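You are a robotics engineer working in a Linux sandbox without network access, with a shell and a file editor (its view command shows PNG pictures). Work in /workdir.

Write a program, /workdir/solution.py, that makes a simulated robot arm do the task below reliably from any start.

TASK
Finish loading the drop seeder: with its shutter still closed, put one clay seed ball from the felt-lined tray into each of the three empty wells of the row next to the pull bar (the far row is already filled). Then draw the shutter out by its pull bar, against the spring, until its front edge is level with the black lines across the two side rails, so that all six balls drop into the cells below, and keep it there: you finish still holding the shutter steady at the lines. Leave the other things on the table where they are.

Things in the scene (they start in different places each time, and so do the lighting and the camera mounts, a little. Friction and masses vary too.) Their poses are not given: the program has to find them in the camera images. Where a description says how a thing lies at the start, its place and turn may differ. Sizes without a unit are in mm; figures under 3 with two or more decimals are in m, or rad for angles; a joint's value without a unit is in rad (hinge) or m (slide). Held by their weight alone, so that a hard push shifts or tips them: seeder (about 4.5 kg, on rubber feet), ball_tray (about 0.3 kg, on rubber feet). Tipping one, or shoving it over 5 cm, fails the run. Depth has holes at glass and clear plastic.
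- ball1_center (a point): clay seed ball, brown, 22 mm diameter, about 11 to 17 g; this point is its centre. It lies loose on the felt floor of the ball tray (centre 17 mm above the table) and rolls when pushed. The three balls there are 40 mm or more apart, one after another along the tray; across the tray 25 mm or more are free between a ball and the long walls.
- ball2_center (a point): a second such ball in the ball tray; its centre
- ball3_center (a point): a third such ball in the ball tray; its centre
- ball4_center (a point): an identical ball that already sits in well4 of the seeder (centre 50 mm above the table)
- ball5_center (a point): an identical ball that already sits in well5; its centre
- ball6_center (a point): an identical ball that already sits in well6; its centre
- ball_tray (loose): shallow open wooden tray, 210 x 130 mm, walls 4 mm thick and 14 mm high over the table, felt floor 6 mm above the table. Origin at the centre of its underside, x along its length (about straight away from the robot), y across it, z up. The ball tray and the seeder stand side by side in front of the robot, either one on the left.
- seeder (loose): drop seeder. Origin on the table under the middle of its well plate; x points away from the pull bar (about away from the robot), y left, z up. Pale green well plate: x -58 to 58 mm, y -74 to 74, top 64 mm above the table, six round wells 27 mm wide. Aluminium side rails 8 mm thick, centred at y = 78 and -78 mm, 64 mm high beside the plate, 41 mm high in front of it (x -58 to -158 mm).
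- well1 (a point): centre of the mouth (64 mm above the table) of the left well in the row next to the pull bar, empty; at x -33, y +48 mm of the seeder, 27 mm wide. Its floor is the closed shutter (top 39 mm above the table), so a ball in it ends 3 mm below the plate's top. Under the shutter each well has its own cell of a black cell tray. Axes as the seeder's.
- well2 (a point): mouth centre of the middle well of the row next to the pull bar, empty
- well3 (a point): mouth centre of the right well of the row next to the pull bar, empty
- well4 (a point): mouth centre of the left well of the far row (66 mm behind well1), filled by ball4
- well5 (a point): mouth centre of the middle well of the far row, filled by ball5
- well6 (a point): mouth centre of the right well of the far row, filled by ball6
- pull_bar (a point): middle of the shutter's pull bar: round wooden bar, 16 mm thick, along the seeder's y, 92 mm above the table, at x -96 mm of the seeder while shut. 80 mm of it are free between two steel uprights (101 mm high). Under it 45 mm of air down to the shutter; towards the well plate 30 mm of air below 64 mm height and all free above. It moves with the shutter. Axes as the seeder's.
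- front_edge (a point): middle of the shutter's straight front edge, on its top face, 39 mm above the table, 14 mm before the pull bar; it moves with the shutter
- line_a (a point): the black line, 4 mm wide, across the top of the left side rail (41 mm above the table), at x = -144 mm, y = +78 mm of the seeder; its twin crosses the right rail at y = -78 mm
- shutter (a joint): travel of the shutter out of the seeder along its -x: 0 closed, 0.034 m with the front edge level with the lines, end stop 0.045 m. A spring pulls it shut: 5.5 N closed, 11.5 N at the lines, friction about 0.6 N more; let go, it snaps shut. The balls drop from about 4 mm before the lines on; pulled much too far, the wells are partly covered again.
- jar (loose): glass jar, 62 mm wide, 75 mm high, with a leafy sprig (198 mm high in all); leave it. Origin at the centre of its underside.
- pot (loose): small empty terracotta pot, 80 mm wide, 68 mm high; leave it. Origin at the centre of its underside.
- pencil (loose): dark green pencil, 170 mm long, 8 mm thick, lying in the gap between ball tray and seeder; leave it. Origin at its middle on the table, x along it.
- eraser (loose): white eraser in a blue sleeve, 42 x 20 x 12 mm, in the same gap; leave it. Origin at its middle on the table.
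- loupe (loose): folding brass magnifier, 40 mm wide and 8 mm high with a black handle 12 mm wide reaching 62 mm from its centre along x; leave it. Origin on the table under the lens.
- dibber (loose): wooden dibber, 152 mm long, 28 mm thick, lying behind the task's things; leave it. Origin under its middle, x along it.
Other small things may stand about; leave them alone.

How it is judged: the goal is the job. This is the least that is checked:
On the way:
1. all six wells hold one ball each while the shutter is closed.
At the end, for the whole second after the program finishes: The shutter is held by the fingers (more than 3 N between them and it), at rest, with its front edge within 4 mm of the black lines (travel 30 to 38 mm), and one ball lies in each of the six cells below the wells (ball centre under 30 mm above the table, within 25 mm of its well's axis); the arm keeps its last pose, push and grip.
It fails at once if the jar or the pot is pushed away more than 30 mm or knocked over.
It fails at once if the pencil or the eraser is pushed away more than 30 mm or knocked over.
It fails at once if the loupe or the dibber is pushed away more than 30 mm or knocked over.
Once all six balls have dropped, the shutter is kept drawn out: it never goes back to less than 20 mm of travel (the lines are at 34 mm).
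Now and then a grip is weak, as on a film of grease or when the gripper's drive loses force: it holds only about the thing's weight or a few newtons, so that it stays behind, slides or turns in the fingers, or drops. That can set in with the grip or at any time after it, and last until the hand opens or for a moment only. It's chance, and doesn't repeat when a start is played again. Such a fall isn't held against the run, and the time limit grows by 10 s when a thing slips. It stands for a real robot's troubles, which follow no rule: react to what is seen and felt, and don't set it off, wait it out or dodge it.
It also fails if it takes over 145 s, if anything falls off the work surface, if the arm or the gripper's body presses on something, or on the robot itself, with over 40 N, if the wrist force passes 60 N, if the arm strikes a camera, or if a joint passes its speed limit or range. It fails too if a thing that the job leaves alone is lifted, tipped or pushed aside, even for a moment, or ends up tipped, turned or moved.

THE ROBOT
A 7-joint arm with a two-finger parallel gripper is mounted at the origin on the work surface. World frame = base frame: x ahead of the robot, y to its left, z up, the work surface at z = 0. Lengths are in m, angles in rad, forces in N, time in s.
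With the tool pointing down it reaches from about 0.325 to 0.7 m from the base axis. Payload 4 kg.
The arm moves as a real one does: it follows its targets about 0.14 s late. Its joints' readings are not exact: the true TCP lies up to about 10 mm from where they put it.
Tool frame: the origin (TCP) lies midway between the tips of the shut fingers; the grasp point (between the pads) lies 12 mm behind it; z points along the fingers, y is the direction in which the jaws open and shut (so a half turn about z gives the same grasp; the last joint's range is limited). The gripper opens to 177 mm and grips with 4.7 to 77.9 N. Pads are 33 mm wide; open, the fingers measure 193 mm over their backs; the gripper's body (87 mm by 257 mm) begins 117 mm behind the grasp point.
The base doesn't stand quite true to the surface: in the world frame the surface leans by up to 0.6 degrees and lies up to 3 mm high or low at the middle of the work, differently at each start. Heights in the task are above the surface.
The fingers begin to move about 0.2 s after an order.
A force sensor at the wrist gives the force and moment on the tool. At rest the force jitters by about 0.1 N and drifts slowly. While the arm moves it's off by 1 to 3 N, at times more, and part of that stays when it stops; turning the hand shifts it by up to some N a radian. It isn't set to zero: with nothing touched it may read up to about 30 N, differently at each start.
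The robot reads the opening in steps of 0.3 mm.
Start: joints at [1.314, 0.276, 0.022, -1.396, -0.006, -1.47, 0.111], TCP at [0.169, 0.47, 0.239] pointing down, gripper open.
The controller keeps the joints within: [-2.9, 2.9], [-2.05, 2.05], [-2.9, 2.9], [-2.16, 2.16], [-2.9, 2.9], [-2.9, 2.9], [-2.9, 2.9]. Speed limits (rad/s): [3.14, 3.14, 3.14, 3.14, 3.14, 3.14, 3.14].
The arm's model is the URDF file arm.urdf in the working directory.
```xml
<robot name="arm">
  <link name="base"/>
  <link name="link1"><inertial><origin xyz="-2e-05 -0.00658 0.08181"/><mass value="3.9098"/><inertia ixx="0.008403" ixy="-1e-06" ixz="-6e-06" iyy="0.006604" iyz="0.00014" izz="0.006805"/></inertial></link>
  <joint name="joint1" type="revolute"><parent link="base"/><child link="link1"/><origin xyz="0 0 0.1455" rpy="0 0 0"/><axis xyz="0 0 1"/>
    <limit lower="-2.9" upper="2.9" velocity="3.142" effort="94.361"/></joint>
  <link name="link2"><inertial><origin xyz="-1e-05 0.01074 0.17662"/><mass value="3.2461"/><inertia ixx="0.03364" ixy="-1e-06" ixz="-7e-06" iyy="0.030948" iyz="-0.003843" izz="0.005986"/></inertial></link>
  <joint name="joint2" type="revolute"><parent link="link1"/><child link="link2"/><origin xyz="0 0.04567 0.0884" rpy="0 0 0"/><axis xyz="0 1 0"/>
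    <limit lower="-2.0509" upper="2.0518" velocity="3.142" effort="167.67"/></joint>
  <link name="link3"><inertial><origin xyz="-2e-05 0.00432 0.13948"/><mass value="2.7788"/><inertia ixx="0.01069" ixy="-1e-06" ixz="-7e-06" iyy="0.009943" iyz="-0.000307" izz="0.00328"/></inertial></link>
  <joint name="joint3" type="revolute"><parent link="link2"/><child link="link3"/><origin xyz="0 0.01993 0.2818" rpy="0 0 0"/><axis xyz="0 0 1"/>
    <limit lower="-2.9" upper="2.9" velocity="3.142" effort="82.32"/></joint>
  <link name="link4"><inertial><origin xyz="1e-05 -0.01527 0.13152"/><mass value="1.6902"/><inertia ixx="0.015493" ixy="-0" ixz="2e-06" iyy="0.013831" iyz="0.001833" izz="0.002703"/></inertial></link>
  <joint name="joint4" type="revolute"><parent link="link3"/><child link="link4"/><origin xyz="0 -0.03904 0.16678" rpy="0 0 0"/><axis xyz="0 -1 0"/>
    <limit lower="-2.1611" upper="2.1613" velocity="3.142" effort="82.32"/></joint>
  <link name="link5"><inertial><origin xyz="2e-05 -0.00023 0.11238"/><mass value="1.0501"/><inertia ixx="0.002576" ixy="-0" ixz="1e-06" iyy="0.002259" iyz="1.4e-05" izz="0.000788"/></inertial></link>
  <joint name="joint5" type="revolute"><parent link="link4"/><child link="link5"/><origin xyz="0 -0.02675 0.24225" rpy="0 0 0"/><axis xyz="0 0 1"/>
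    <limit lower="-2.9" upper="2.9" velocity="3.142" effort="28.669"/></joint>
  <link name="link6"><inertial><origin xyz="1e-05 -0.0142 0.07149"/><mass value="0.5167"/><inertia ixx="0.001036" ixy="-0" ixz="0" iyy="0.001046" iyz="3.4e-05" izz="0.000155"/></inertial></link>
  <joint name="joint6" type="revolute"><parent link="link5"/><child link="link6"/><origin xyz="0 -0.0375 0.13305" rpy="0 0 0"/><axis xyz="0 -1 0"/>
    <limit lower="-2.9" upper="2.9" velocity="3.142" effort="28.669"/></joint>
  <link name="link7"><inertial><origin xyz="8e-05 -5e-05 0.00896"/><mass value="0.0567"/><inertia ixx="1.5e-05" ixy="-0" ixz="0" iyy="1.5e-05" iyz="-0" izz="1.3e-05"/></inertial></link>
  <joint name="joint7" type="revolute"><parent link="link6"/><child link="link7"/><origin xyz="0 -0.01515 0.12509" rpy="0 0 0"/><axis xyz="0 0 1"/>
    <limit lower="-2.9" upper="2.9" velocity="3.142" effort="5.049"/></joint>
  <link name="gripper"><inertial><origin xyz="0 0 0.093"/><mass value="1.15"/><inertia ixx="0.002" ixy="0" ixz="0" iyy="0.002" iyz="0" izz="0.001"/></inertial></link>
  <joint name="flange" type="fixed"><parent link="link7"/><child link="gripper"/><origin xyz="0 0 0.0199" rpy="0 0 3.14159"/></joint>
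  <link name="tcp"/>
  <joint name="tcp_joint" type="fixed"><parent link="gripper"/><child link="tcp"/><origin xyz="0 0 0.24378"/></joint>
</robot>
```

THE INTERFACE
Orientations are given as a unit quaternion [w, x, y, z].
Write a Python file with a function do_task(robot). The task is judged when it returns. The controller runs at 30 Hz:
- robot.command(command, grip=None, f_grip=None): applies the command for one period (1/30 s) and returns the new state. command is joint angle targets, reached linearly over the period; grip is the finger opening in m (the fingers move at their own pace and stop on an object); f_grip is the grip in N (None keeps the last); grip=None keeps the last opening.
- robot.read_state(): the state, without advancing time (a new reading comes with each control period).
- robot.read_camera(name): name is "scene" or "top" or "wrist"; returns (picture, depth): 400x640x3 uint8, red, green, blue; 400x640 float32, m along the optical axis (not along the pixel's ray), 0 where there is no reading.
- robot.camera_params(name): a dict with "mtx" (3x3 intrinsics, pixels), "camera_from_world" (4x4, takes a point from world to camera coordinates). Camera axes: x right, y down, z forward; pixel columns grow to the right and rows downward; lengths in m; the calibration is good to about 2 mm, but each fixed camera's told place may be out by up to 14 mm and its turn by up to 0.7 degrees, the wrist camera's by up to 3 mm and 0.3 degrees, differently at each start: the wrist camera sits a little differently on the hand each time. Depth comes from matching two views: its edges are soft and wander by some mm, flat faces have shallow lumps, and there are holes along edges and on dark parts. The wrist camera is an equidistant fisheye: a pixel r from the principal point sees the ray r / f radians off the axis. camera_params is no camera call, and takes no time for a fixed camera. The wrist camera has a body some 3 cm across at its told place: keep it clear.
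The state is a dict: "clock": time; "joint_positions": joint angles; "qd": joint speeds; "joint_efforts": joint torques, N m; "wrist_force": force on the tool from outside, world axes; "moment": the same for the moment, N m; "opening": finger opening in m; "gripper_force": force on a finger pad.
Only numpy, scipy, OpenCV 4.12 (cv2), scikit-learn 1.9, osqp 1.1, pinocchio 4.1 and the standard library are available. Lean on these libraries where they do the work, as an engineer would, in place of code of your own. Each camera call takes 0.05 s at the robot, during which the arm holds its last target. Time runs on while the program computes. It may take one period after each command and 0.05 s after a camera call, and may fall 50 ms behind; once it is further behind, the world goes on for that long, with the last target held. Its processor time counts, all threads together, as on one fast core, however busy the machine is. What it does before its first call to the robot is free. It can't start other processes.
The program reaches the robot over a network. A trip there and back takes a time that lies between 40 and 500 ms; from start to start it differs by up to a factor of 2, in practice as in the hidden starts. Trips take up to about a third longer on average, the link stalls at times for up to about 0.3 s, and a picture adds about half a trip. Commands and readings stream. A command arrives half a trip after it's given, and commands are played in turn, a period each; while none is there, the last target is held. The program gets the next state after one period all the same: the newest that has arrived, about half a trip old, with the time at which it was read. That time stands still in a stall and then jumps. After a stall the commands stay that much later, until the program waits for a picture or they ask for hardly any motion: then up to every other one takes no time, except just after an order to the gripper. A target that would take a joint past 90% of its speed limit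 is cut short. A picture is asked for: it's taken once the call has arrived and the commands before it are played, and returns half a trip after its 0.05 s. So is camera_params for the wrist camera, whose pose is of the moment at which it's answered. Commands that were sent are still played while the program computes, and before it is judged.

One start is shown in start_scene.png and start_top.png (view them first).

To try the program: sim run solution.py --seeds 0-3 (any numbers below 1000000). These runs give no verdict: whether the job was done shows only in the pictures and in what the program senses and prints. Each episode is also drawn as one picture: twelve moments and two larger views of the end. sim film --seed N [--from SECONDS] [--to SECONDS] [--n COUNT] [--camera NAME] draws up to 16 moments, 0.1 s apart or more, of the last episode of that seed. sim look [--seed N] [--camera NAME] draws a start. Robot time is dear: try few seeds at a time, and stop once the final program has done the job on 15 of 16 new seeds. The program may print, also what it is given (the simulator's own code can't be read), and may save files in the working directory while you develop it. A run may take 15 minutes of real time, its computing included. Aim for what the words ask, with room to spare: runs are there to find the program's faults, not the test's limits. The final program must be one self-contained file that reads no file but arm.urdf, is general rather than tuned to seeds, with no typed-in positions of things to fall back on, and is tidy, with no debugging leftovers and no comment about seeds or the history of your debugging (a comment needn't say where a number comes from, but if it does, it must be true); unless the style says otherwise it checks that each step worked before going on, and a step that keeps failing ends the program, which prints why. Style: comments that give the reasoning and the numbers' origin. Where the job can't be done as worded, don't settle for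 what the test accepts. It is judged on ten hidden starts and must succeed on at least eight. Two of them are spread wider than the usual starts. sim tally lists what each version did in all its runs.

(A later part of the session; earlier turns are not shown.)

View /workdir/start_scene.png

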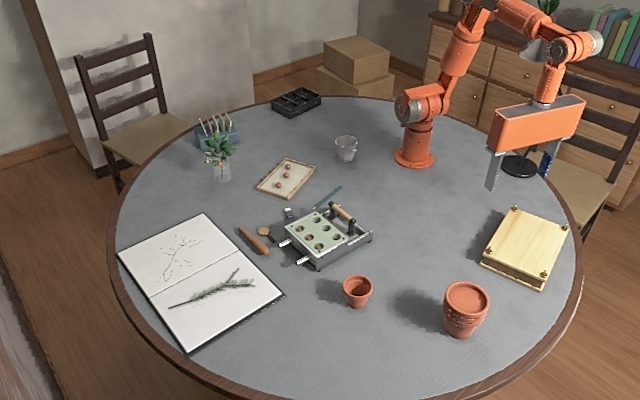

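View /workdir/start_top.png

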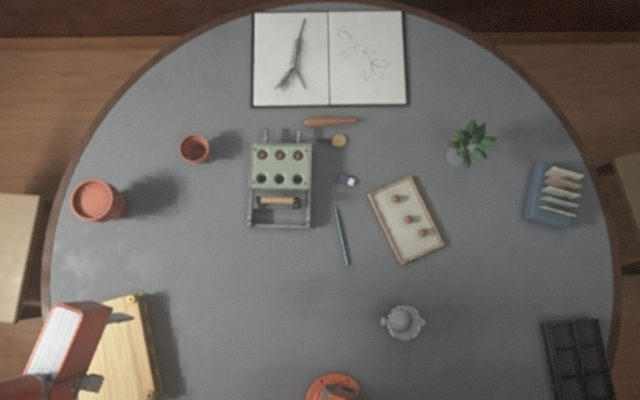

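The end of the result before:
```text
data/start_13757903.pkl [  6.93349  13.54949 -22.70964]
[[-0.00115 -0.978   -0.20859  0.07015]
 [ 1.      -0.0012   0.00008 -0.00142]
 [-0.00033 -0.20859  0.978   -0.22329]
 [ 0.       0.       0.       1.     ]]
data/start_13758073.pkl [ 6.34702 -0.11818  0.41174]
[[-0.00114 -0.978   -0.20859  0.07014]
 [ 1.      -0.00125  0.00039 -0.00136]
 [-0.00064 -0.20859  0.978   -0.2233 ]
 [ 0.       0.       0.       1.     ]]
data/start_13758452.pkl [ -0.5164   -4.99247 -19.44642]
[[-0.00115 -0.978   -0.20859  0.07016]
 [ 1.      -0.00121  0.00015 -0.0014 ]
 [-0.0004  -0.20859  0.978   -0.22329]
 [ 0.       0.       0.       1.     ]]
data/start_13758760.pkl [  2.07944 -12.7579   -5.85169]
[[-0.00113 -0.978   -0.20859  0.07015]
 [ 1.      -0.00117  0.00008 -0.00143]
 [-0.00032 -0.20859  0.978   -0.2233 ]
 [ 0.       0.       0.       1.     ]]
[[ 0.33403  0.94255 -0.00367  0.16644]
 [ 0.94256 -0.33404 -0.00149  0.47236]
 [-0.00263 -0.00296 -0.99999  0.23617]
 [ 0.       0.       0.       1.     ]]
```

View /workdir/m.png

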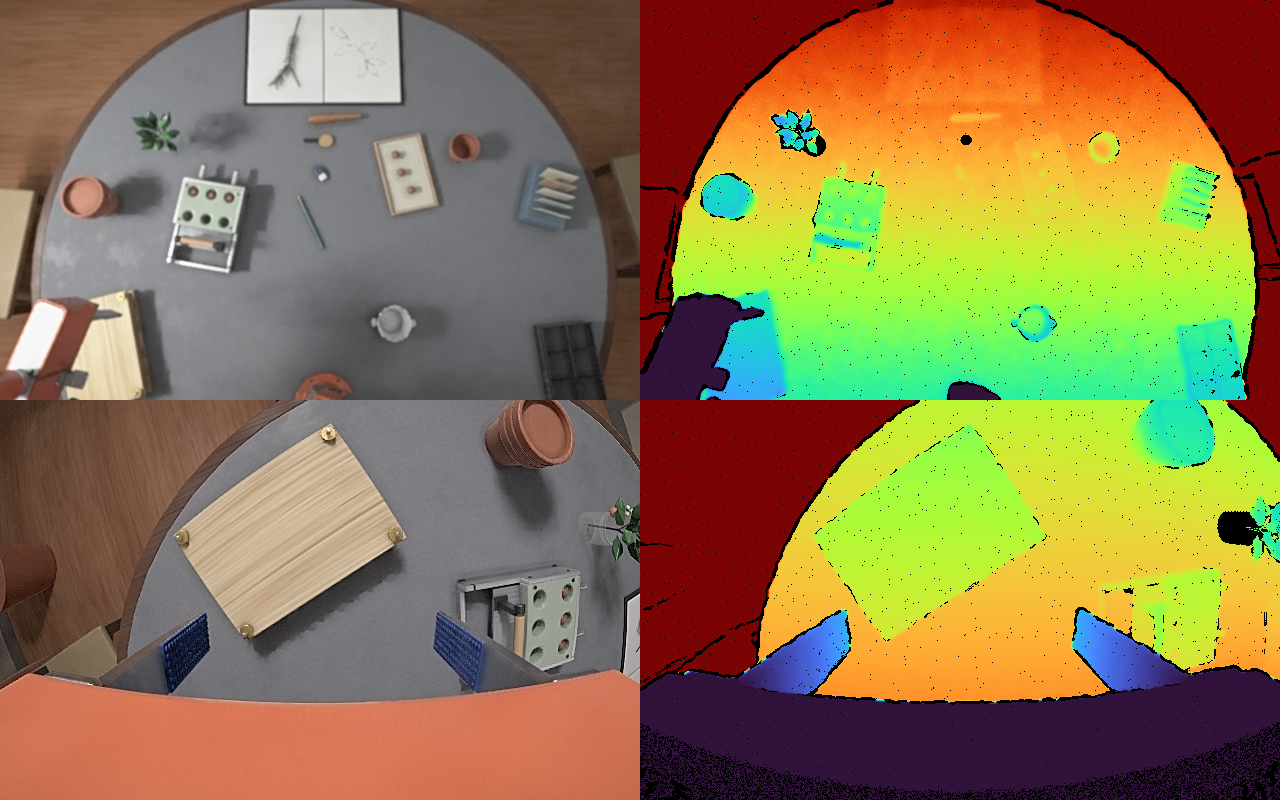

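```bash
cd /workdir; cat > probe1.py <<'E'
import numpy as np, pickle, time, cv2, pinocchio as pin
from scipy.spatial.transform import Rotation as Rot
np.set_printoptions(precision=4,suppress=True)
m=pin.buildModelFromUrdf('arm.urdf');dd=m.createData();F=m.getFrameId('tcp')
def fk(q): pin.framesForwardKinematics(m,dd,q);return dd.oMf[F].homogeneous.copy()
def down(y): c,s=np.cos(y),np.sin(y); return np.array([[c,s,0],[s,-c,0],[0,0,-1.]])
def ik(p,y,q):
    q=q.copy();q[2]=0;I=[0,1,3,4,5,6]
    for _ in range(30):
        T=fk(q);e=np.r_[p-T[:3,3],pin.log3(down(y)@T[:3,:3].T)]
        if np.abs(e).max()<1e-6:break
        J=pin.computeFrameJacobian(m,dd,q,F,pin.LOCAL_WORLD_ALIGNED)[:,I]
        q[I]+=np.clip(np.linalg.solve(J.T@J+1e-6*np.eye(6),J.T@e),-.3,.3)
    return q
def do_task(robot):
    log=[];shots=[]
    im,z=robot.read_camera('top');cp=robot.camera_params('top');top=(im,z,cp)
    K=cp['mtx'];W=np.linalg.inv(cp['camera_from_world'])
    v,u=np.mgrid[:400,:640];P=np.dstack([(u-K[0,2])/K[0,0]*z,(v-K[1,2])/K[0,0]*z,z])@W[:3,:3].T+W[:3,3]
    f=im.astype(float);r=np.hypot(P[...,0],P[...,1]);zone=(z>0)&(r>.3)&(r<.75)&(abs(P[...,1])<.42)&(P[...,0]>.3)
    def big(mk):
        n,l,st,_=cv2.connectedComponentsWithStats(mk.astype('u1'));return P[l==1+st[1:,4].argmax()]
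    S=big(zone&(abs(P[...,2]-.064)<.02)&(f[...,1]>f[...,2]+8)&(f[...,1]>f[...,0]))
    Tt=big(zone&(abs(P[...,2])<.025)&(f[...,0]>f[...,2]+12)&(f[...,1]>120))
    def rect(S):
        c,(w,h),a=cv2.minAreaRect((S[:,:2]*1000).astype('f4'));a=(np.radians(a)+np.pi/4)%(np.pi/2)-np.pi/4;print(c,w,h,a);return np.array(c)/1000,a
    sc,sa=rect(S);tc,ta=rect(Tt)
    q=[robot.read_state()['joint_positions']]
    def go(p,y,T,grip=None,name=''):
        q1=ik(np.array(p),y,q[0]);n=int(T*30)
        for i in range(n+25):
            s=min(1,(i+1)/n);s=s**3*(10-15*s+6*s*s);c=q[0]+s*(q1-q[0]);st=robot.command(c,grip,20);log.append((c,st))
        q[0]=q1
        im,z=robot.read_camera('wrist');st=robot.command(q1);shots.append((name,im,z,st,q1))
        print(name,st['clock'],(fk(st['joint_positions'])[:3,3]-p)*1000,(st['joint_positions']-q1)*1000,st['opening'],st['wrist_force'])
    ex=np.array([np.cos(sa),np.sin(sa)])
    go([*(sc-.06*ex),.24],sa,2.5,.05,'s_high')
    go([*(sc-.033*ex),.13],sa,1.2,.022,'s_mid')
    go([*(sc-.033*ex),.09],sa,1,0.0,'s_low')
    go([*(sc-.033*ex),.14],sa,.8,.045,'s_mid2')
    go([*(sc-.096*ex),.13],sa+np.pi/2,1.5,.045,'bar')
    go([*tc,.16],ta,2.5,.045,'t_high')
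    go([*tc,.06],ta,1.2,.045,'t_low')
    pickle.dump(dict(top=top,shots=shots,log=log,sc=sc,sa=sa,tc=tc,ta=ta),open('data/p1_%d.pkl'%(abs(sc[1])*1e4),'wb'))
E
sim run probe1.py --seeds 0-1; ls data
cat > an1.py <<'E'
import numpy as np,pickle,glob,cv2,sys
d=pickle.load(open(sorted(glob.glob('data/p1*'))[int(sys.argv[1])],'rb'))
im=[s[1][...,::-1] for s in d['shots']]
z=d['shots'][1][2];zz=cv2.applyColorMap(np.clip((z-.15)/.22*255,0,255).astype('u1'),cv2.COLORMAP_TURBO);zz[z==0]=0;im.append(zz)
cv2.imwrite(f'm{sys.argv[1]}.png',np.vstack([np.hstack(im[i:i+2]) for i in (0,2,4,6)]))
E
python3 an1.py 0; python3 an1.py 1
```

View /workdir/m0.png

View /workdir/m1.png

```text
seed 0: ran (22.64 s)
  peaks (forces smoothed over 0.04 s; joint_speed as a share of its limit): {'wrist_N': 2.04, 'joint_speed': 0.57}
  printed:
    (512.7498779296875, 302.1185302734375) 152.93556213378906 117.63970947265625 -0.19339196730077468
    (608.4047241210938, -224.08706665039062) 215.663330078125 135.5236053466797 0.20550314176634388
    s_high 4.3 [-0.1218  0.1747 -0.0033] [ 0.3333 -0.0022  0.014  -0.0023  0.0566  0.0038  0.2133] 0.049896 [  7.3238  13.2455 -22.7165]
    s_mid 6.9083 [-0.0091  0.0475 -0.0008] [-0.0009 -0.0042  0.0466  0.0049  0.0481  0.0389  0.0016] 0.021924 [  7.192   13.3222 -22.8095]
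    s_low 9.325 [ 0.0738 -0.1303  0.017 ] [ 0.0002 -0.001  -0.2838  0.0039  0.0339  0.0142 -0.0012] 0.000504 [  7.1761  13.1773 -22.5906]
    s_mid2 11.55 [-0.0396  0.0668 -0.0117] [-0.0017  0.0019  0.11   -0.0062  0.0475  0.0062  0.0023] 0.045108 [  7.4249  13.2971 -22.7168]
    bar 14.475 [-0.1267  0.217   0.0576] [ 0.0654 -0.1339  0.3675  0.0181  0.0477 -0.0254 -0.204 ] 0.045108 [  6.8836  13.6344 -22.62  ]
    t_high 18.375 [0.0186 0.0398 0.0003] [-0.0314 -0.0291  0.1237 -0.0276 -0.0137  0.0181 -0.0241] 0.045108 [  7.216   13.4288 -22.6195]
    t_low 21.0167 [ 0.0195 -0.0066 -0.0062] [-0.1174 -0.0034  0.1434  0.0029 -0.0324  0.029   0.1199] 0.045108 [  7.227   13.4818 -22.5086]
seed 1: ran (24.35 s)
  peaks (forces smoothed over 0.04 s; joint_speed as a share of its limit): {'wrist_N': 1.28, 'joint_speed': 0.81}
  printed:
    (570.4854736328125, -114.20950317382812) 119.82423400878906 155.5533447265625 0.7826207526966047
    (639.251953125, 212.91754150390625) 140.24163818359375 218.2506561279297 -0.4011670018587945
    s_high 4.6333 [-0.0334 -0.0774  0.0033] [-0.0235  0.0026 -0.1897 -0.0014  0.067   0.012  -0.4797] 0.049896 [  2.0953 -12.4697  -6.097 ]
    s_mid 7.4417 [-0.0022  0.0405  0.007 ] [ 0.1936  0.0004 -0.1606  0.0031  0.051  -0.0057  0.0024] 0.021924 [  1.9237 -12.828   -5.6706]
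    s_low 10.0833 [0.0074 0.0392 0.0082] [ 0.1931 -0.0013 -0.1491  0.0027  0.0423  0.0151  0.0055] 0.000504 [  2.0705 -12.8039  -5.6135]
    s_mid2 12.4833 [-0.0181 -0.0794 -0.0177] [-0.3937  0.0029  0.2198 -0.0046  0.0544 -0.0125  0.0045] 0.045108 [  1.8919 -12.8833  -5.7383]
    bar 15.6333 [0.1098 0.2047 0.0491] [-0.0617 -0.1258  0.4558  0.0166  0.0456 -0.028   0.0035] 0.045108 [  2.2678 -12.4627  -5.9461]
    t_high 19.7333 [-0.0768  0.2465 -0.0016] [ 0.401   0.0017 -0.0658 -0.0064  0.0618  0.0331  0.1604] 0.045108 [  1.7275 -12.9029  -5.8033]
    t_low 22.575 [ 0.0198 -0.0564  0.0047] [-0.0729 -0.0025 -0.0495  0.0042  0.0514  0.007   0.0102] 0.045108 [  1.5937 -12.4255  -5.6618]
seed 0 drawn, picture: /workdir/pics/film_6_0.png
seed 1 drawn, picture: /workdir/pics/film_6_1.png
2 run
p1_1142.pkl
p1_3021.pkl
start_13757903.pkl
start_13758073.pkl
start_13758452.pkl
start_13758760.pkl
```

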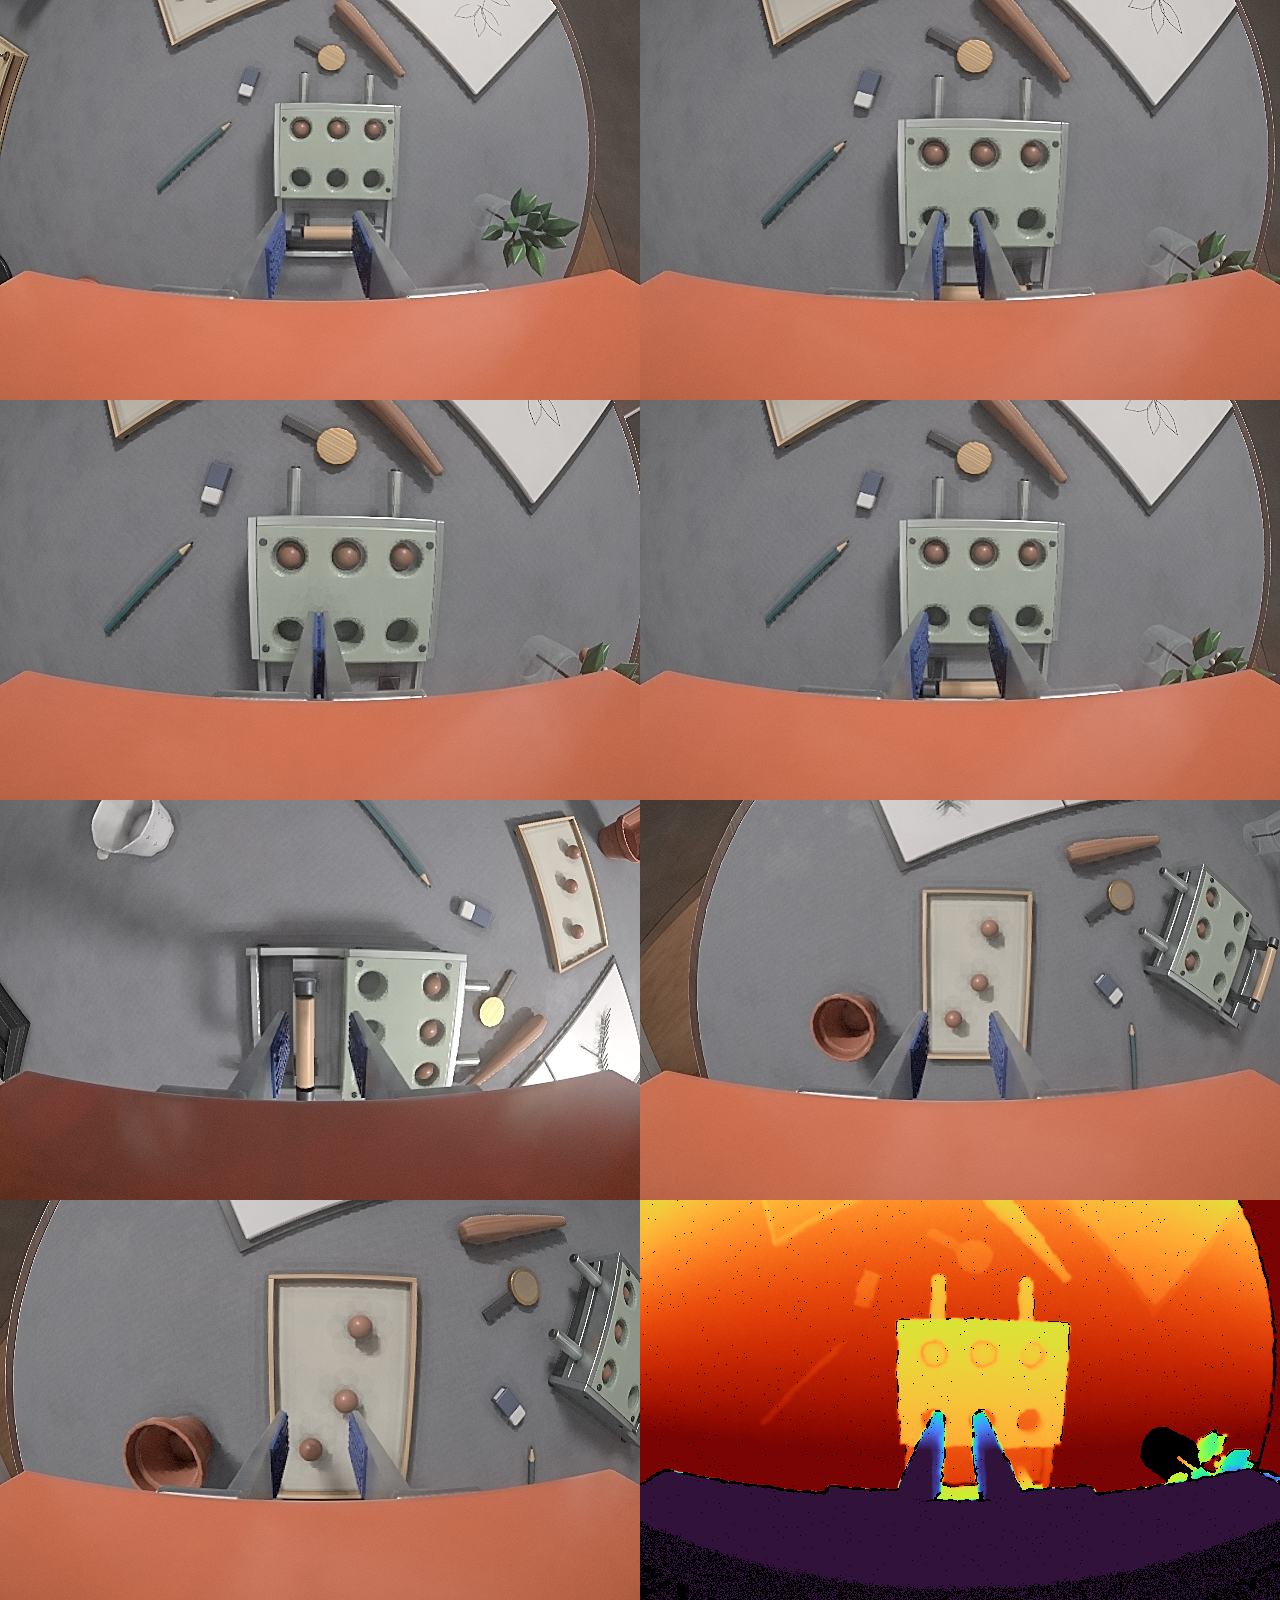

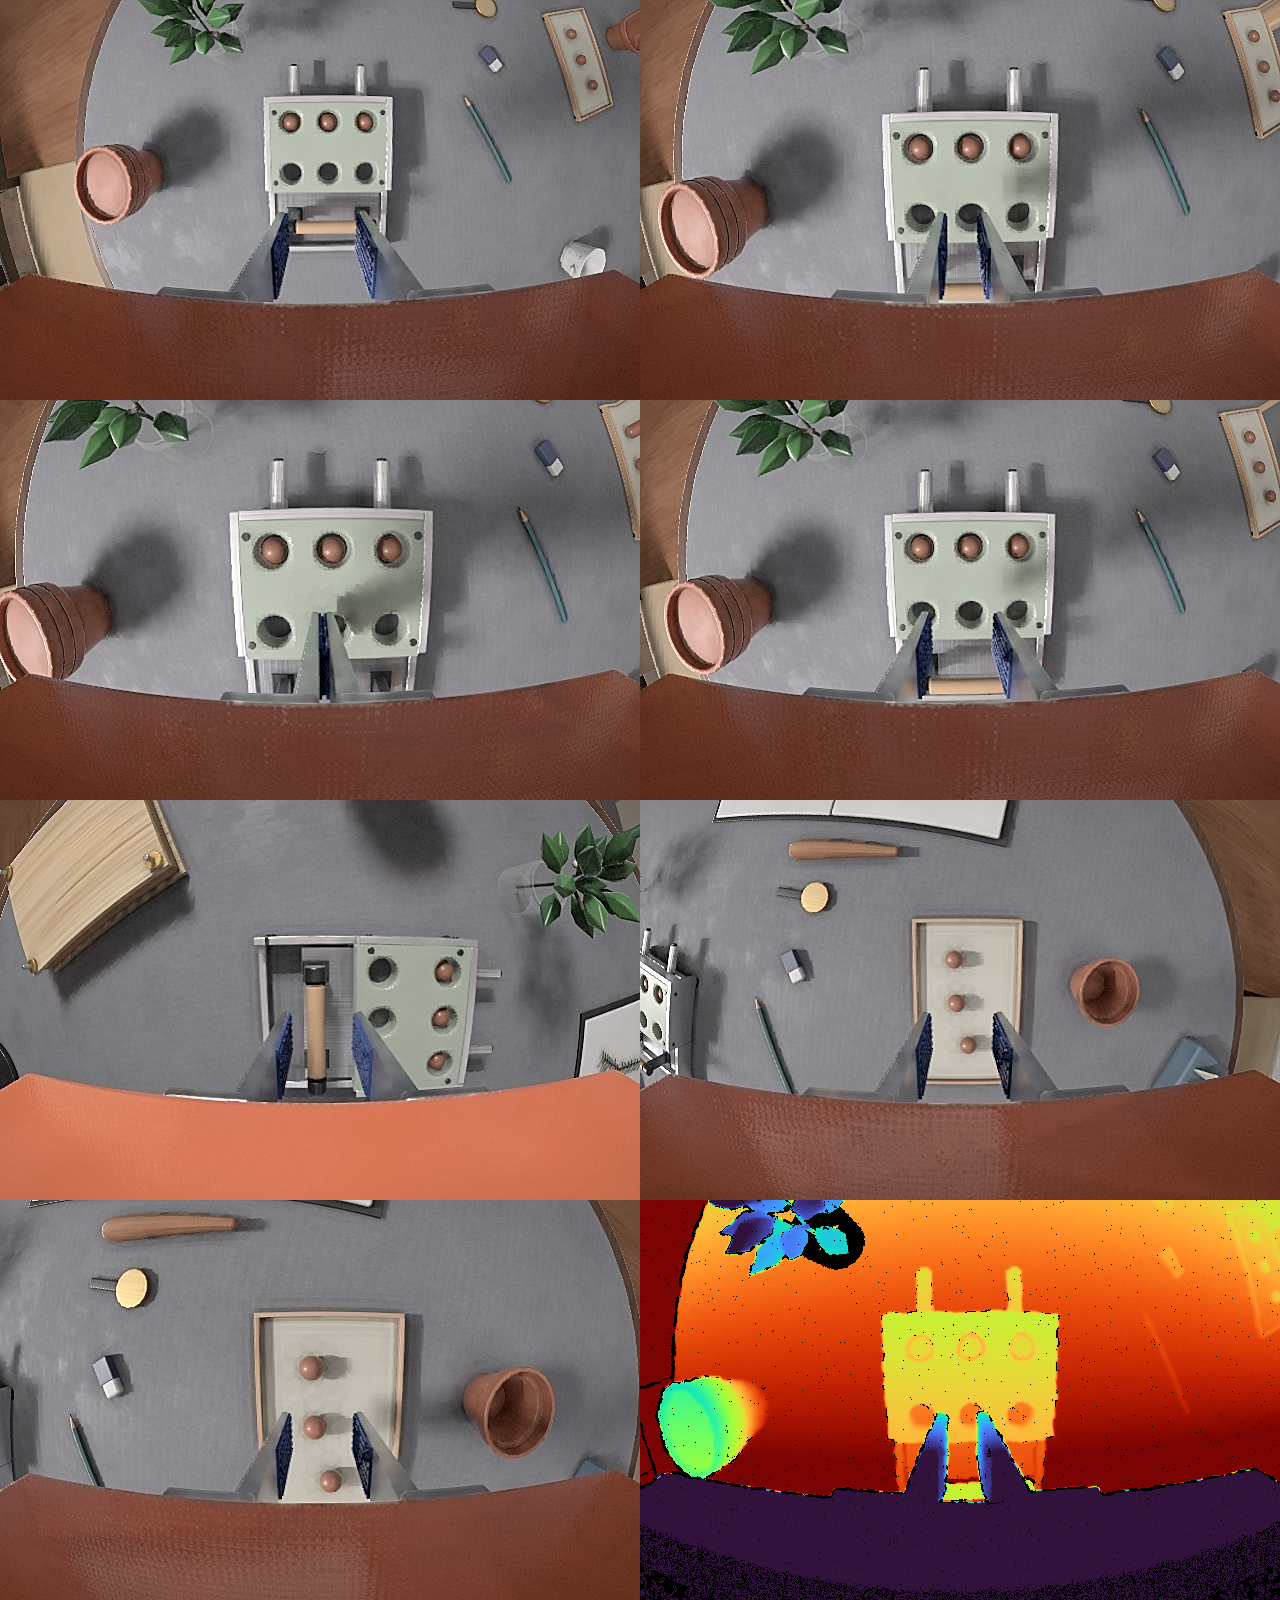

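```bash
cd /workdir; cat > an2.py <<'E'
import numpy as np,pickle,glob,cv2,sys
from probe1 import fk
np.set_printoptions(precision=2,suppress=True,linewidth=200)
M=np.array([[-0.00115,-0.978,-0.20859,0.07015],[1,-0.0012,0.0001,-0.0014],[-0.0004,-0.20859,0.978,-0.22329],[0,0,0,1]])
f,cx,cy=309.70691629,318.04924708,199.17014132
v,u=np.mgrid[:400,:640];x=(u-cx)/f;y=(v-cy)/f;th=np.hypot(x,y);ray=np.dstack([x*np.tan(th)/th,y*np.tan(th)/th,np.ones_like(x)])
def proj(P,W):
    c=(P-W[:3,3])@W[:3,:3];r=np.hypot(c[...,0],c[...,1]);t=np.arctan2(r,c[...,2]);return (cx+f*t*c[...,0]/r).astype('f4'),(cy+f*t*c[...,1]/r).astype('f4')
def plane(P):
    k=np.ones(len(P),bool);A=np.c_[P[:,:2],np.ones(len(P))];c=np.array([0,0,np.median(P[:,2])])
    for t in(.01,.005,.003,.002):
        k=abs(A@c-P[:,2])<t;c=np.linalg.lstsq(A[k],P[k,2],rcond=None)[0]
    return c,np.std((A@c-P[:,2])[k])
out=[];fo=[]
for fn in sorted(glob.glob('data/p1*')):
    d=pickle.load(open(fn,'rb'));row=[]
    for name,im,z,st,q in d['shots']:
        T=fk(st['joint_positions']);W=T@M
        P=(ray*z[...,None])@W[:3,:3].T+W[:3,3];Q=P-[*T[:2,3],0]
        k=(z>0)&(abs(P[...,2])<.02)&(np.hypot(Q[...,0],Q[...,1])<.25)
        c,s=plane(Q[k]);ff=im.astype(float)
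        k=(z>0)&(abs(P[...,2]-.064)<.02)&(ff[...,1]>ff[...,2]+8)&(ff[...,1]>ff[...,0]+3)&(np.hypot(Q[...,0],Q[...,1])<.15)
        print(name,'table',c*1000,round(s*1000,2),end=' ')
        if k.sum()>1000: c2,s2=plane(Q[k]);print('plate',c2*1000,round(s2*1000,2),end='')
        print()
        if name in('s_high','s_mid2','bar'):
            a=d['sa'];gx,gy=np.mgrid[.09:-.18:-.0005,.11:-.11:-.0005]
            G=np.dstack([d['sc'][0]+gx*np.cos(a)-gy*np.sin(a),d['sc'][1]+gx*np.sin(a)+gy*np.cos(a),gx*0+c2[2]-(.023 if name=='bar' else 0)])
            row.append(cv2.remap(im,*proj(G,W),cv2.INTER_CUBIC)[...,::-1])
        if name in('s_mid2',):
            Pt=(ray*z[...,None])@M[:3,:3].T+M[:3,3]
            fo.append(cv2.resize(im[190:310,260:390,::-1],None,fx=5,fy=5,interpolation=cv2.INTER_CUBIC))
            k=(z>0)&(Pt[...,2]<.02)&(Pt[...,2]>-.11)&(abs(Pt[...,0])<.04)
            for zz in range(-100,10,10):
                kk=k&(Pt[...,2]*1000>zz)&(Pt[...,2]*1000<zz+10)
                for sg in(1,-1):
                    p=Pt[kk&(Pt[...,1]*sg>0)]*1000
                    if len(p)>3: print('   ',zz,sg,len(p),np.percentile(p[:,0],[3,50,97]),np.percentile(p[:,1],[3,50,97]),end='')
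                print()
    out.append(np.hstack(row))
cv2.imwrite('m.png',np.vstack(out));cv2.imwrite('m0.png',np.hstack(fo))
E
python3 an2.py
```

View /workdir/m.png

View /workdir/m0.png

```text
s_high table [ -8.6  -10.3    3.44] 0.84 plate [ -8.17 -11.09  67.1 ] 0.81
s_mid table [ -8.15 -10.05   2.97] 0.76 plate [ -8.4  -10.44  66.64] 0.72
s_low table [-8.08 -9.81  2.86] 0.73 plate [-7.27 -9.56 66.51] 0.7
s_mid2 table [ -8.07 -10.02   3.03] 0.77 plate [ -8.13 -10.45  66.68] 0.72
    -100 1 311 [-4.48 12.13 15.19] [23.43 24.34 40.37]    -100 -1 309 [-5.07 11.58 15.18] [-76.59 -26.84 -26.11]
    -90 1 283 [-12.43   7.73  14.94] [ 23.19  24.39 137.57]    -90 -1 298 [-11.61   9.81  15.28] [-37.16 -26.68 -25.97]
    -80 1 494 [-15.05   4.23  14.73] [21.15 23.16 37.87]    -80 -1 493 [-14.12   3.18  14.94] [-32.57 -25.6  -23.74]
    -70 1 250 [-23.11   9.81  14.86] [ 20.63  22.15 179.35]    -70 -1 230 [-19.26   8.05  14.76] [-37.31 -24.21 -23.33]
    -60 1 209 [-33.88  10.91  15.11] [ 20.48  22.08 266.88]    -60 -1 191 [-20.73  10.4   14.39] [-39.28 -24.21 -22.94]
    -50 1 192 [-35.13   4.35  15.  ] [ 20.65  23.81 249.74]    -50 -1 165 [-31.51   6.05  14.07] [-40.2  -24.52 -22.96]
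    -40 1 206 [-38.5   -1.37  14.59] [ 20.69  24.36 253.19]    -40 -1 143 [-19.13  10.62  14.37] [-35.47 -24.47 -23.55]
    -30 1 145 [-39.18   0.43  14.61] [ 20.5   24.48 269.9 ]    -30 -1 109 [-18.25  10.6   14.73] [-35.46 -24.53 -23.48]
    -20 1 221 [-39.22 -29.7   14.44] [ 21.25 278.98 291.19]    -20 -1 82 [-14.95  12.19  14.82] [-34.43 -25.36 -23.6 ]
    -10 1 115 [-39.47 -30.42  13.73] [ 21.58 276.6  303.38]    -10 -1 49 [-17.42   4.68  14.21] [-34.75 -25.   -24.11]
    0 1 33 [-38.52 -18.91  11.77] [ 22.2   28.61 319.36]    0 -1 25 [-31.85   1.53  11.75] [-47.52 -27.52 -24.83]
bar table [ -6.46 -11.05   3.24] 0.76 plate [ -7.69 -11.82  67.03] 0.71
t_high table [-2.82 -6.53  2.7 ] 0.78 
t_low table [-2.94 -6.4   2.35] 0.71 
s_high table [7.56 4.88 6.31] 0.83 plate [ 8.    5.32 70.27] 0.81
s_mid table [7.22 4.73 6.53] 0.75 plate [ 7.18  4.97 70.51] 0.73
s_low table [7.12 4.89 6.6 ] 0.73 plate [ 6.66  5.07 70.61] 0.71
s_mid2 table [7.3  4.64 6.53] 0.76 plate [ 7.07  5.87 70.54] 0.73
    -100 1 307 [-5.3  10.91 14.39] [26.69 27.38 35.96]    -100 -1 272 [-5.83 12.23 13.95] [-38.16 -24.11 -23.21]
    -90 1 301 [-11.54   7.67  14.01] [26.78 27.4  39.52]    -90 -1 247 [-10.98  10.66  13.96] [-35.98 -24.   -23.33]
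    -80 1 515 [-14.59   2.8   14.18] [24.34 26.44 33.21]    -80 -1 467 [-15.28   3.61  13.94] [-32.53 -23.12 -21.15]
    -70 1 257 [-21.41   8.34  14.27] [23.8  24.78 33.41]    -70 -1 232 [-16.09  10.    14.03] [-34.65 -21.46 -20.51]
    -60 1 221 [-16.59   9.92  14.29] [23.95 24.87 35.35]    -60 -1 172 [-22.29  10.1   14.4 ] [-36.66 -22.24 -20.46]
    -50 1 190 [-28.42   6.33  14.41] [23.74 24.78 39.12]    -50 -1 139 [-19.31   8.29  14.23] [-35.15 -21.6  -20.36]
    -40 1 127 [-15.37   7.48  14.43] [23.71 24.42 32.02]    -40 -1 128 [-33.48  10.    13.9 ] [-42.99 -22.13 -20.8 ]
    -30 1 117 [-14.96   7.88  14.41] [23.8  24.35 30.5 ]    -30 -1 114 [-29.03   7.53  13.56] [-31.88 -21.64 -20.84]
    -20 1 93 [-20.63   9.21  14.1 ] [23.8  24.94 36.55]    -20 -1 78 [-26.48  11.34  13.69] [-30.32 -22.04 -20.5 ]
    -10 1 45 [-21.23  -3.08  13.68] [23.95 25.08 31.15]    -10 -1 40 [-34.44   5.87  13.27] [-35.29 -22.97 -20.98]
    0 1 18 [-21.12   7.2   11.81] [24.46 26.77 36.49]    0 -1 621 [-35.25  11.36  37.48] [-333.71 -256.91  -29.78]
bar table [3.96 1.2  6.42] 0.76 plate [ 3.17  1.88 70.44] 0.72
t_high table [-1.35 -0.94  3.83] 0.78 
t_low table [-1.4  -0.68  3.99] 0.71
```

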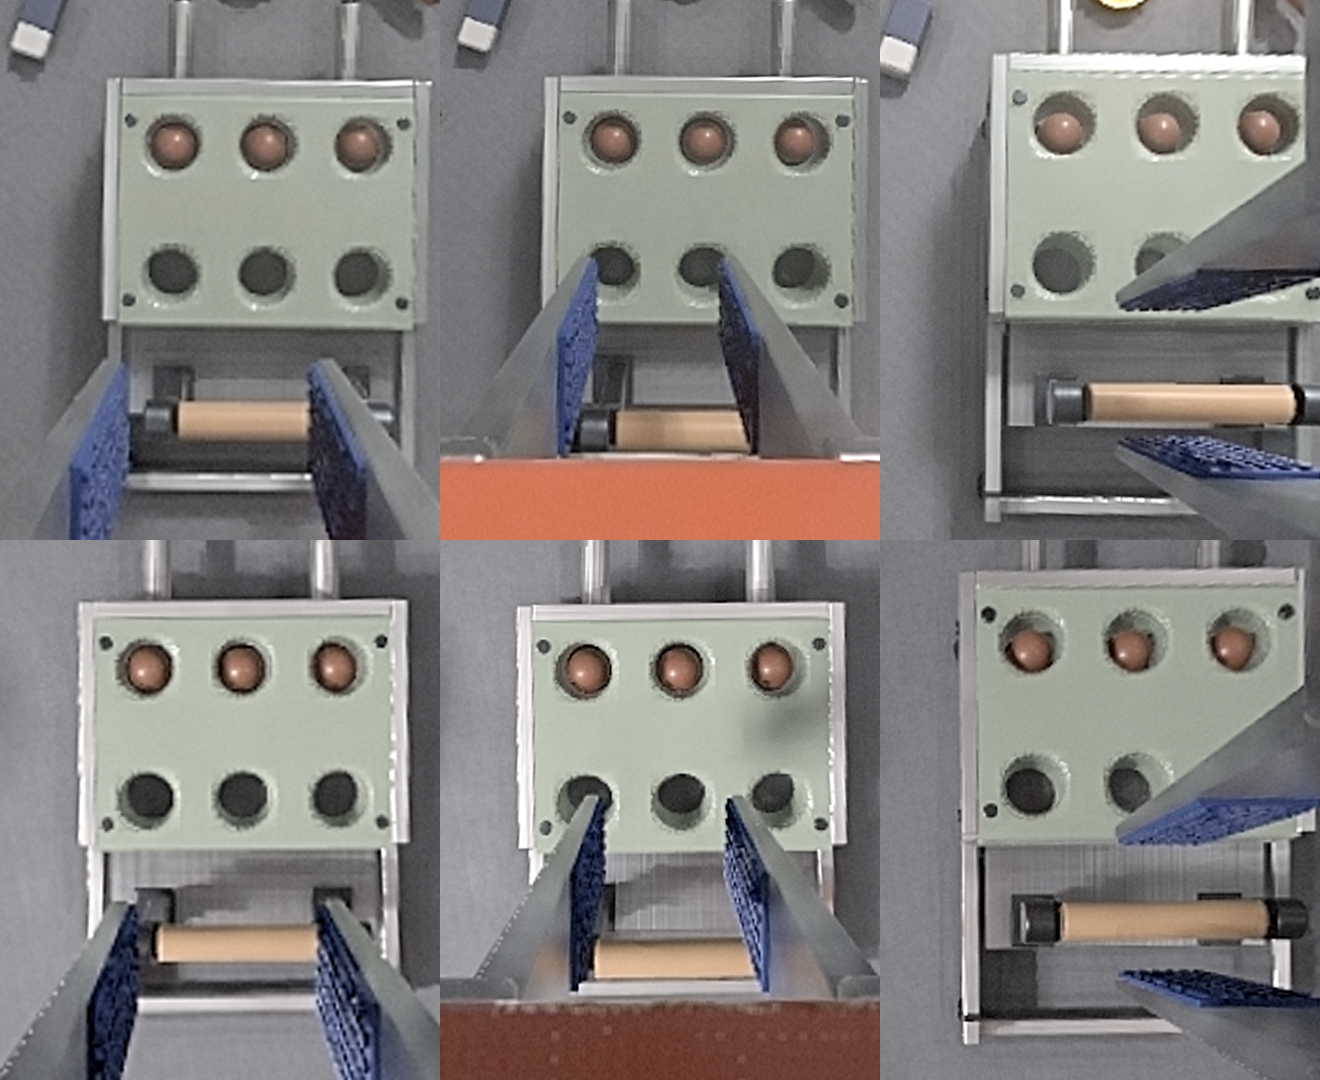

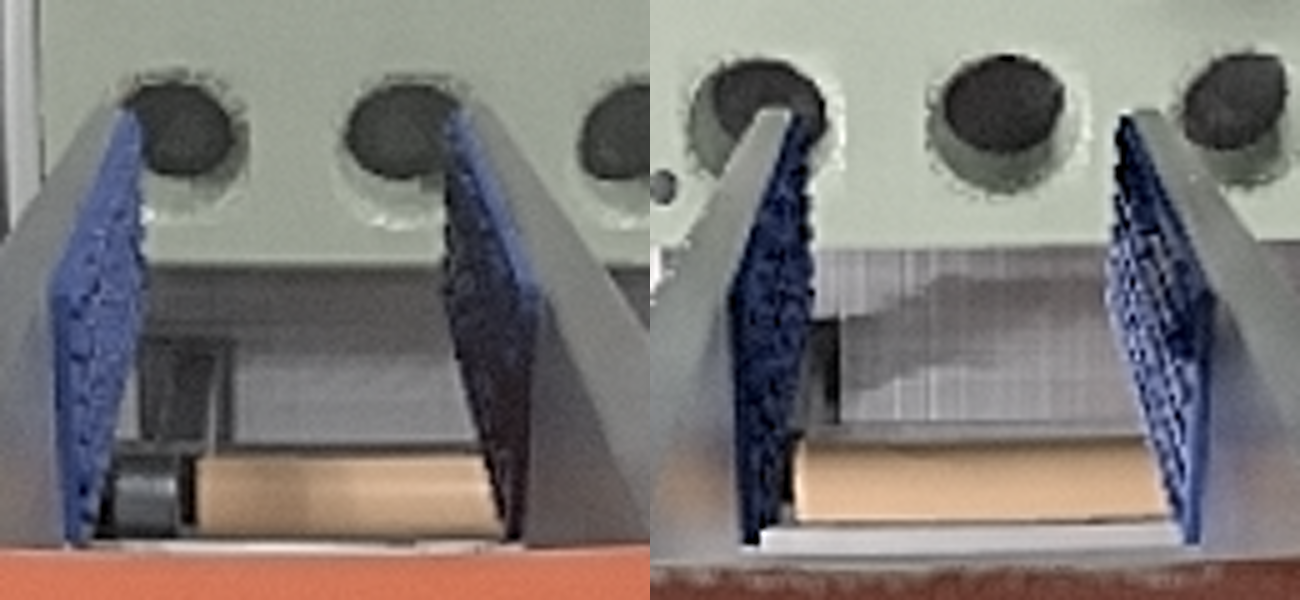

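```bash
cd /workdir; cat > an3.py <<'E'
import numpy as np,pickle,glob,cv2,sys
np.set_printoptions(precision=2,suppress=True,linewidth=200)
M=np.array([[-0.00115,-0.978,-0.20859,0.07015],[1,-0.0012,0.0001,-0.0014],[-0.0004,-0.20859,0.978,-0.22329],[0,0,0,1]])
f,cx,cy=309.70691629,318.04924708,199.17014132
v,u=np.mgrid[:400,:640];x=(u-cx)/f;y=(v-cy)/f;th=np.hypot(x,y);ray=np.dstack([x*np.tan(th)/th,y*np.tan(th)/th,np.ones_like(x)])
out=[]
for fn in sorted(glob.glob('data/start*')):
    d=pickle.load(open(fn,'rb'));im,z=d['wrist'][0];P=((ray*z[...,None])@M[:3,:3].T+M[:3,3])*1000;c=im.astype(float)
    for sg in(1,-1):
        k=(z>0)&(abs(P[...,1]*sg-88.7)<6)&(abs(P[...,0])<25)&(P[...,2]<10)&(P[...,2]>-110)&(c[...,2]>c[...,0]*1.3+5)
        p=P[k];mid=p[(abs(p[:,0])<9)&(p[:,2]>-65)&(p[:,2]<-10)]
        print(sg,len(p),'x',np.percentile(p[:,0],[2,50,98]),'y',np.median(mid[:,1]).round(2),'z',np.percentile(p[:,2],[2,5,50,95,98]))
    print('body',np.median(P[320:360,280:360,0]),z[340,320])
    out.append(cv2.resize(np.hstack([im[200:310,140:230,::-1],im[200:310,420:510,::-1]]),None,fx=3.5,fy=3.5))
cv2.imwrite('m.png',np.vstack([np.hstack(out[:2]),np.hstack(out[2:])]))
for fn,pts in zip(sorted(glob.glob('data/p1*')),([(360,126),(345,200),(310,248),(365,131),(300,150),(272,150),(340,77),(530,32),(170,235),(523,88),(200,100)],[(310,167),(315,226),(329,281),(315,172),(360,150),(257,150),(330,115),(170,26),(510,230),(132,88),(200,200)])):
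    d=pickle.load(open(fn,'rb'));im=cv2.blur(d['shots'][-1][1],(3,3))
    for (a,b),n in zip(pts,'ball ball ball ball felt wall wall dibber pot loupe table'.split()):
        c=im[b,a].astype(float);print(n,c,c/c.sum(),cv2.cvtColor(im[b:b+1,a:a+1],cv2.COLOR_RGB2HSV)[0,0])
E
python3 an3.py
```

View /workdir/m.png

View /workdir/pics/film_6_1.png

```text
1 2242 x [-15.83  -0.95  12.57] y 90.48 z [-77.27 -75.93 -52.47 -10.56  -6.9 ]
-1 2046 x [-16.75  -0.36  12.42] y -87.64 z [-76.14 -75.52 -51.68 -11.03  -6.63]
body 24.451834115689522 0.06767745
1 2198 x [-14.61   0.95  13.74] y 90.17 z [-77.39 -75.92 -52.17 -10.77  -6.97]
-1 2154 x [-14.71   1.07  14.12] y -88.61 z [-77.27 -76.18 -51.61 -11.    -6.64]
body 26.139237417092346 0.064147815
1 2029 x [-16.24  -0.63  11.47] y 90.09 z [-77.39 -75.79 -53.32 -11.03  -6.94]
-1 2068 x [-16.83  -0.68  12.19] y -87.78 z [-75.57 -74.5  -50.29  -9.89  -5.97]
body 23.95859556029475 0.0674042
1 1 x [13.06 13.06 13.06] y nan z [-72.64 -72.64 -72.64 -72.64 -72.64]
-1 2153 x [-15.8    0.44  13.31] y -89.87 z [-76.41 -75.63 -50.88 -11.27  -7.33]
body 25.13905311599885 0.06584768
ball [159. 124. 109.] [0.41 0.32 0.28] [  9  80 159]
ball [166. 130. 116.] [0.4  0.32 0.28] [  8  77 166]
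ball [125.  96.  85.] [0.41 0.31 0.28] [  8  82 125]
ball [121.  95.  83.] [0.4  0.32 0.28] [  9  80 121]
felt [183. 178. 167.] [0.35 0.34 0.32] [ 21  22 183]
wall [165. 143. 122.] [0.38 0.33 0.28] [ 15  66 165]
wall [177. 152. 130.] [0.39 0.33 0.28] [ 14  68 177]
dibber [86. 70. 64.] [0.39 0.32 0.29] [ 8 65 86]
pot [46. 21. 14.] [0.57 0.26 0.17] [  7 177  46]
loupe [135. 119. 101.] [0.38 0.34 0.28] [ 16  64 135]
table [124. 123. 126.] [0.33 0.33 0.34] [130   6 126]
ball [161. 117. 101.] [0.42 0.31 0.27] [  8  95 161]
ball [159. 116. 100.] [0.42 0.31 0.27] [  8  95 159]
ball [163. 117. 100.] [0.43 0.31 0.26] [  8  99 163]
ball [126.  88.  75.] [0.44 0.3  0.26] [  8 103 126]
felt [193. 187. 176.] [0.35 0.34 0.32] [ 19  22 193]
wall [188. 159. 137.] [0.39 0.33 0.28] [ 13  69 188]
wall [182. 157. 136.] [0.38 0.33 0.29] [ 14  64 182]
dibber [161. 121.  97.] [0.42 0.32 0.26] [ 11 101 161]
pot [75. 39. 28.] [0.53 0.27 0.2 ] [  7 160  75]
loupe [250. 216. 160.] [0.4  0.35 0.26] [ 19  92 250]
table [135. 134. 138.] [0.33 0.33 0.34] [128   7 138]
numpy/_core/fromnumeric.py:3860: RuntimeWarning: Mean of empty slice.
  return _methods._mean(a, axis=axis, dtype=dtype,
numpy/_core/_methods.py:144: RuntimeWarning: invalid value encountered in scalar divide
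  ret = ret.dtype.type(ret / rcount)
```

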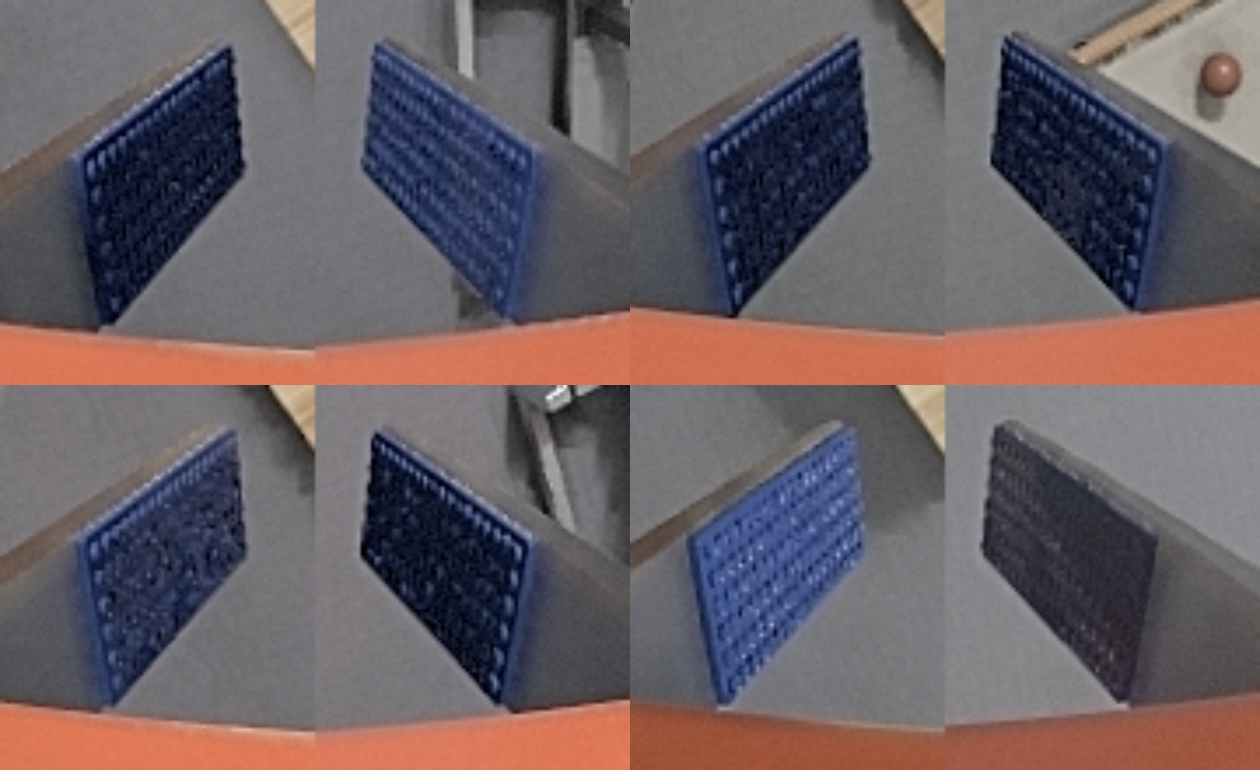

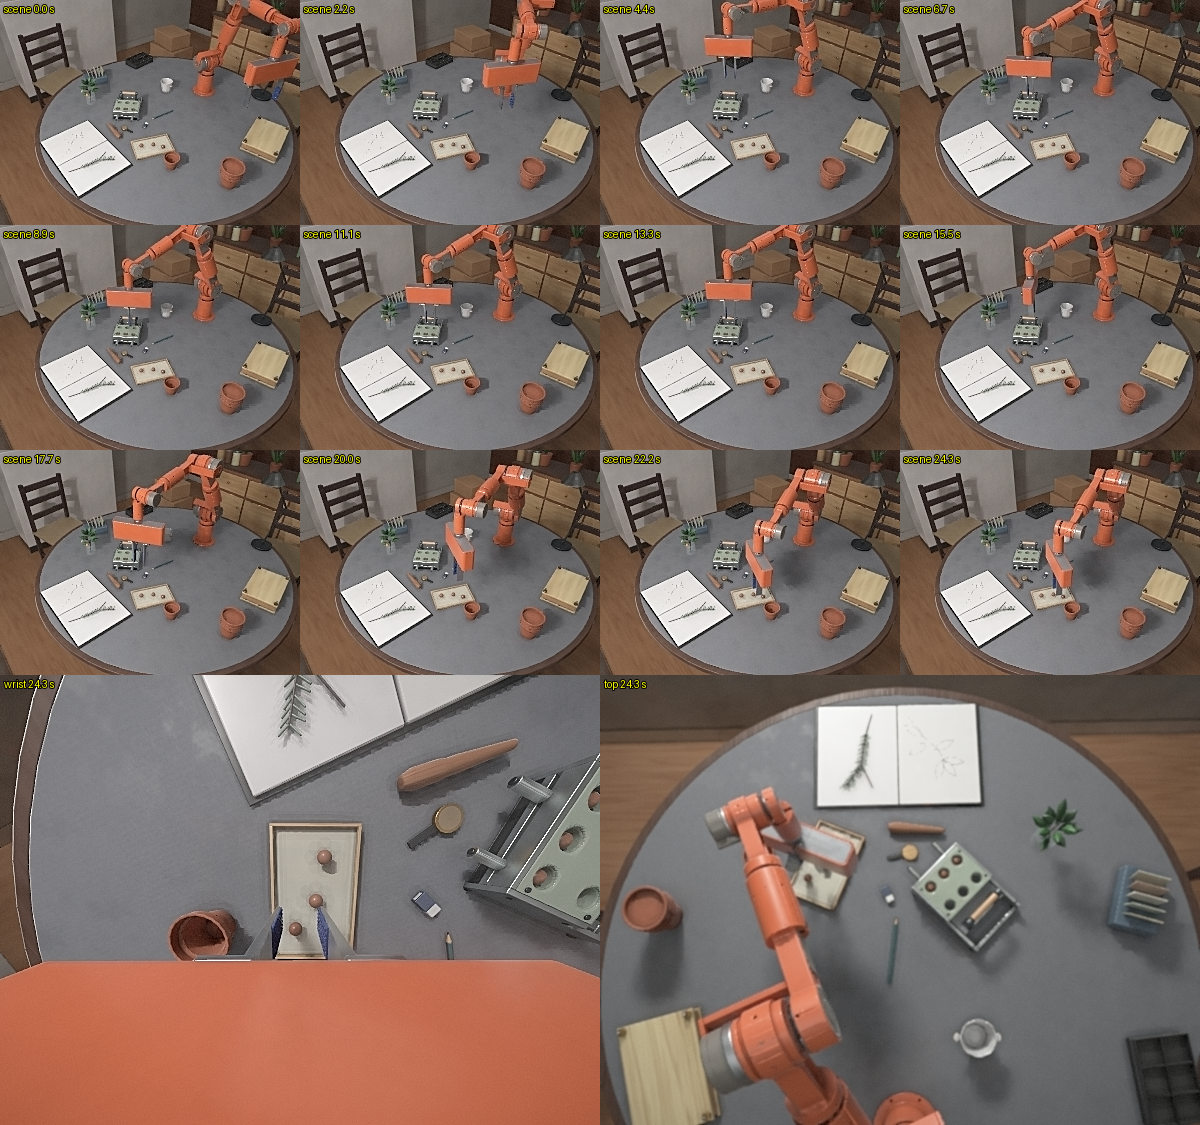

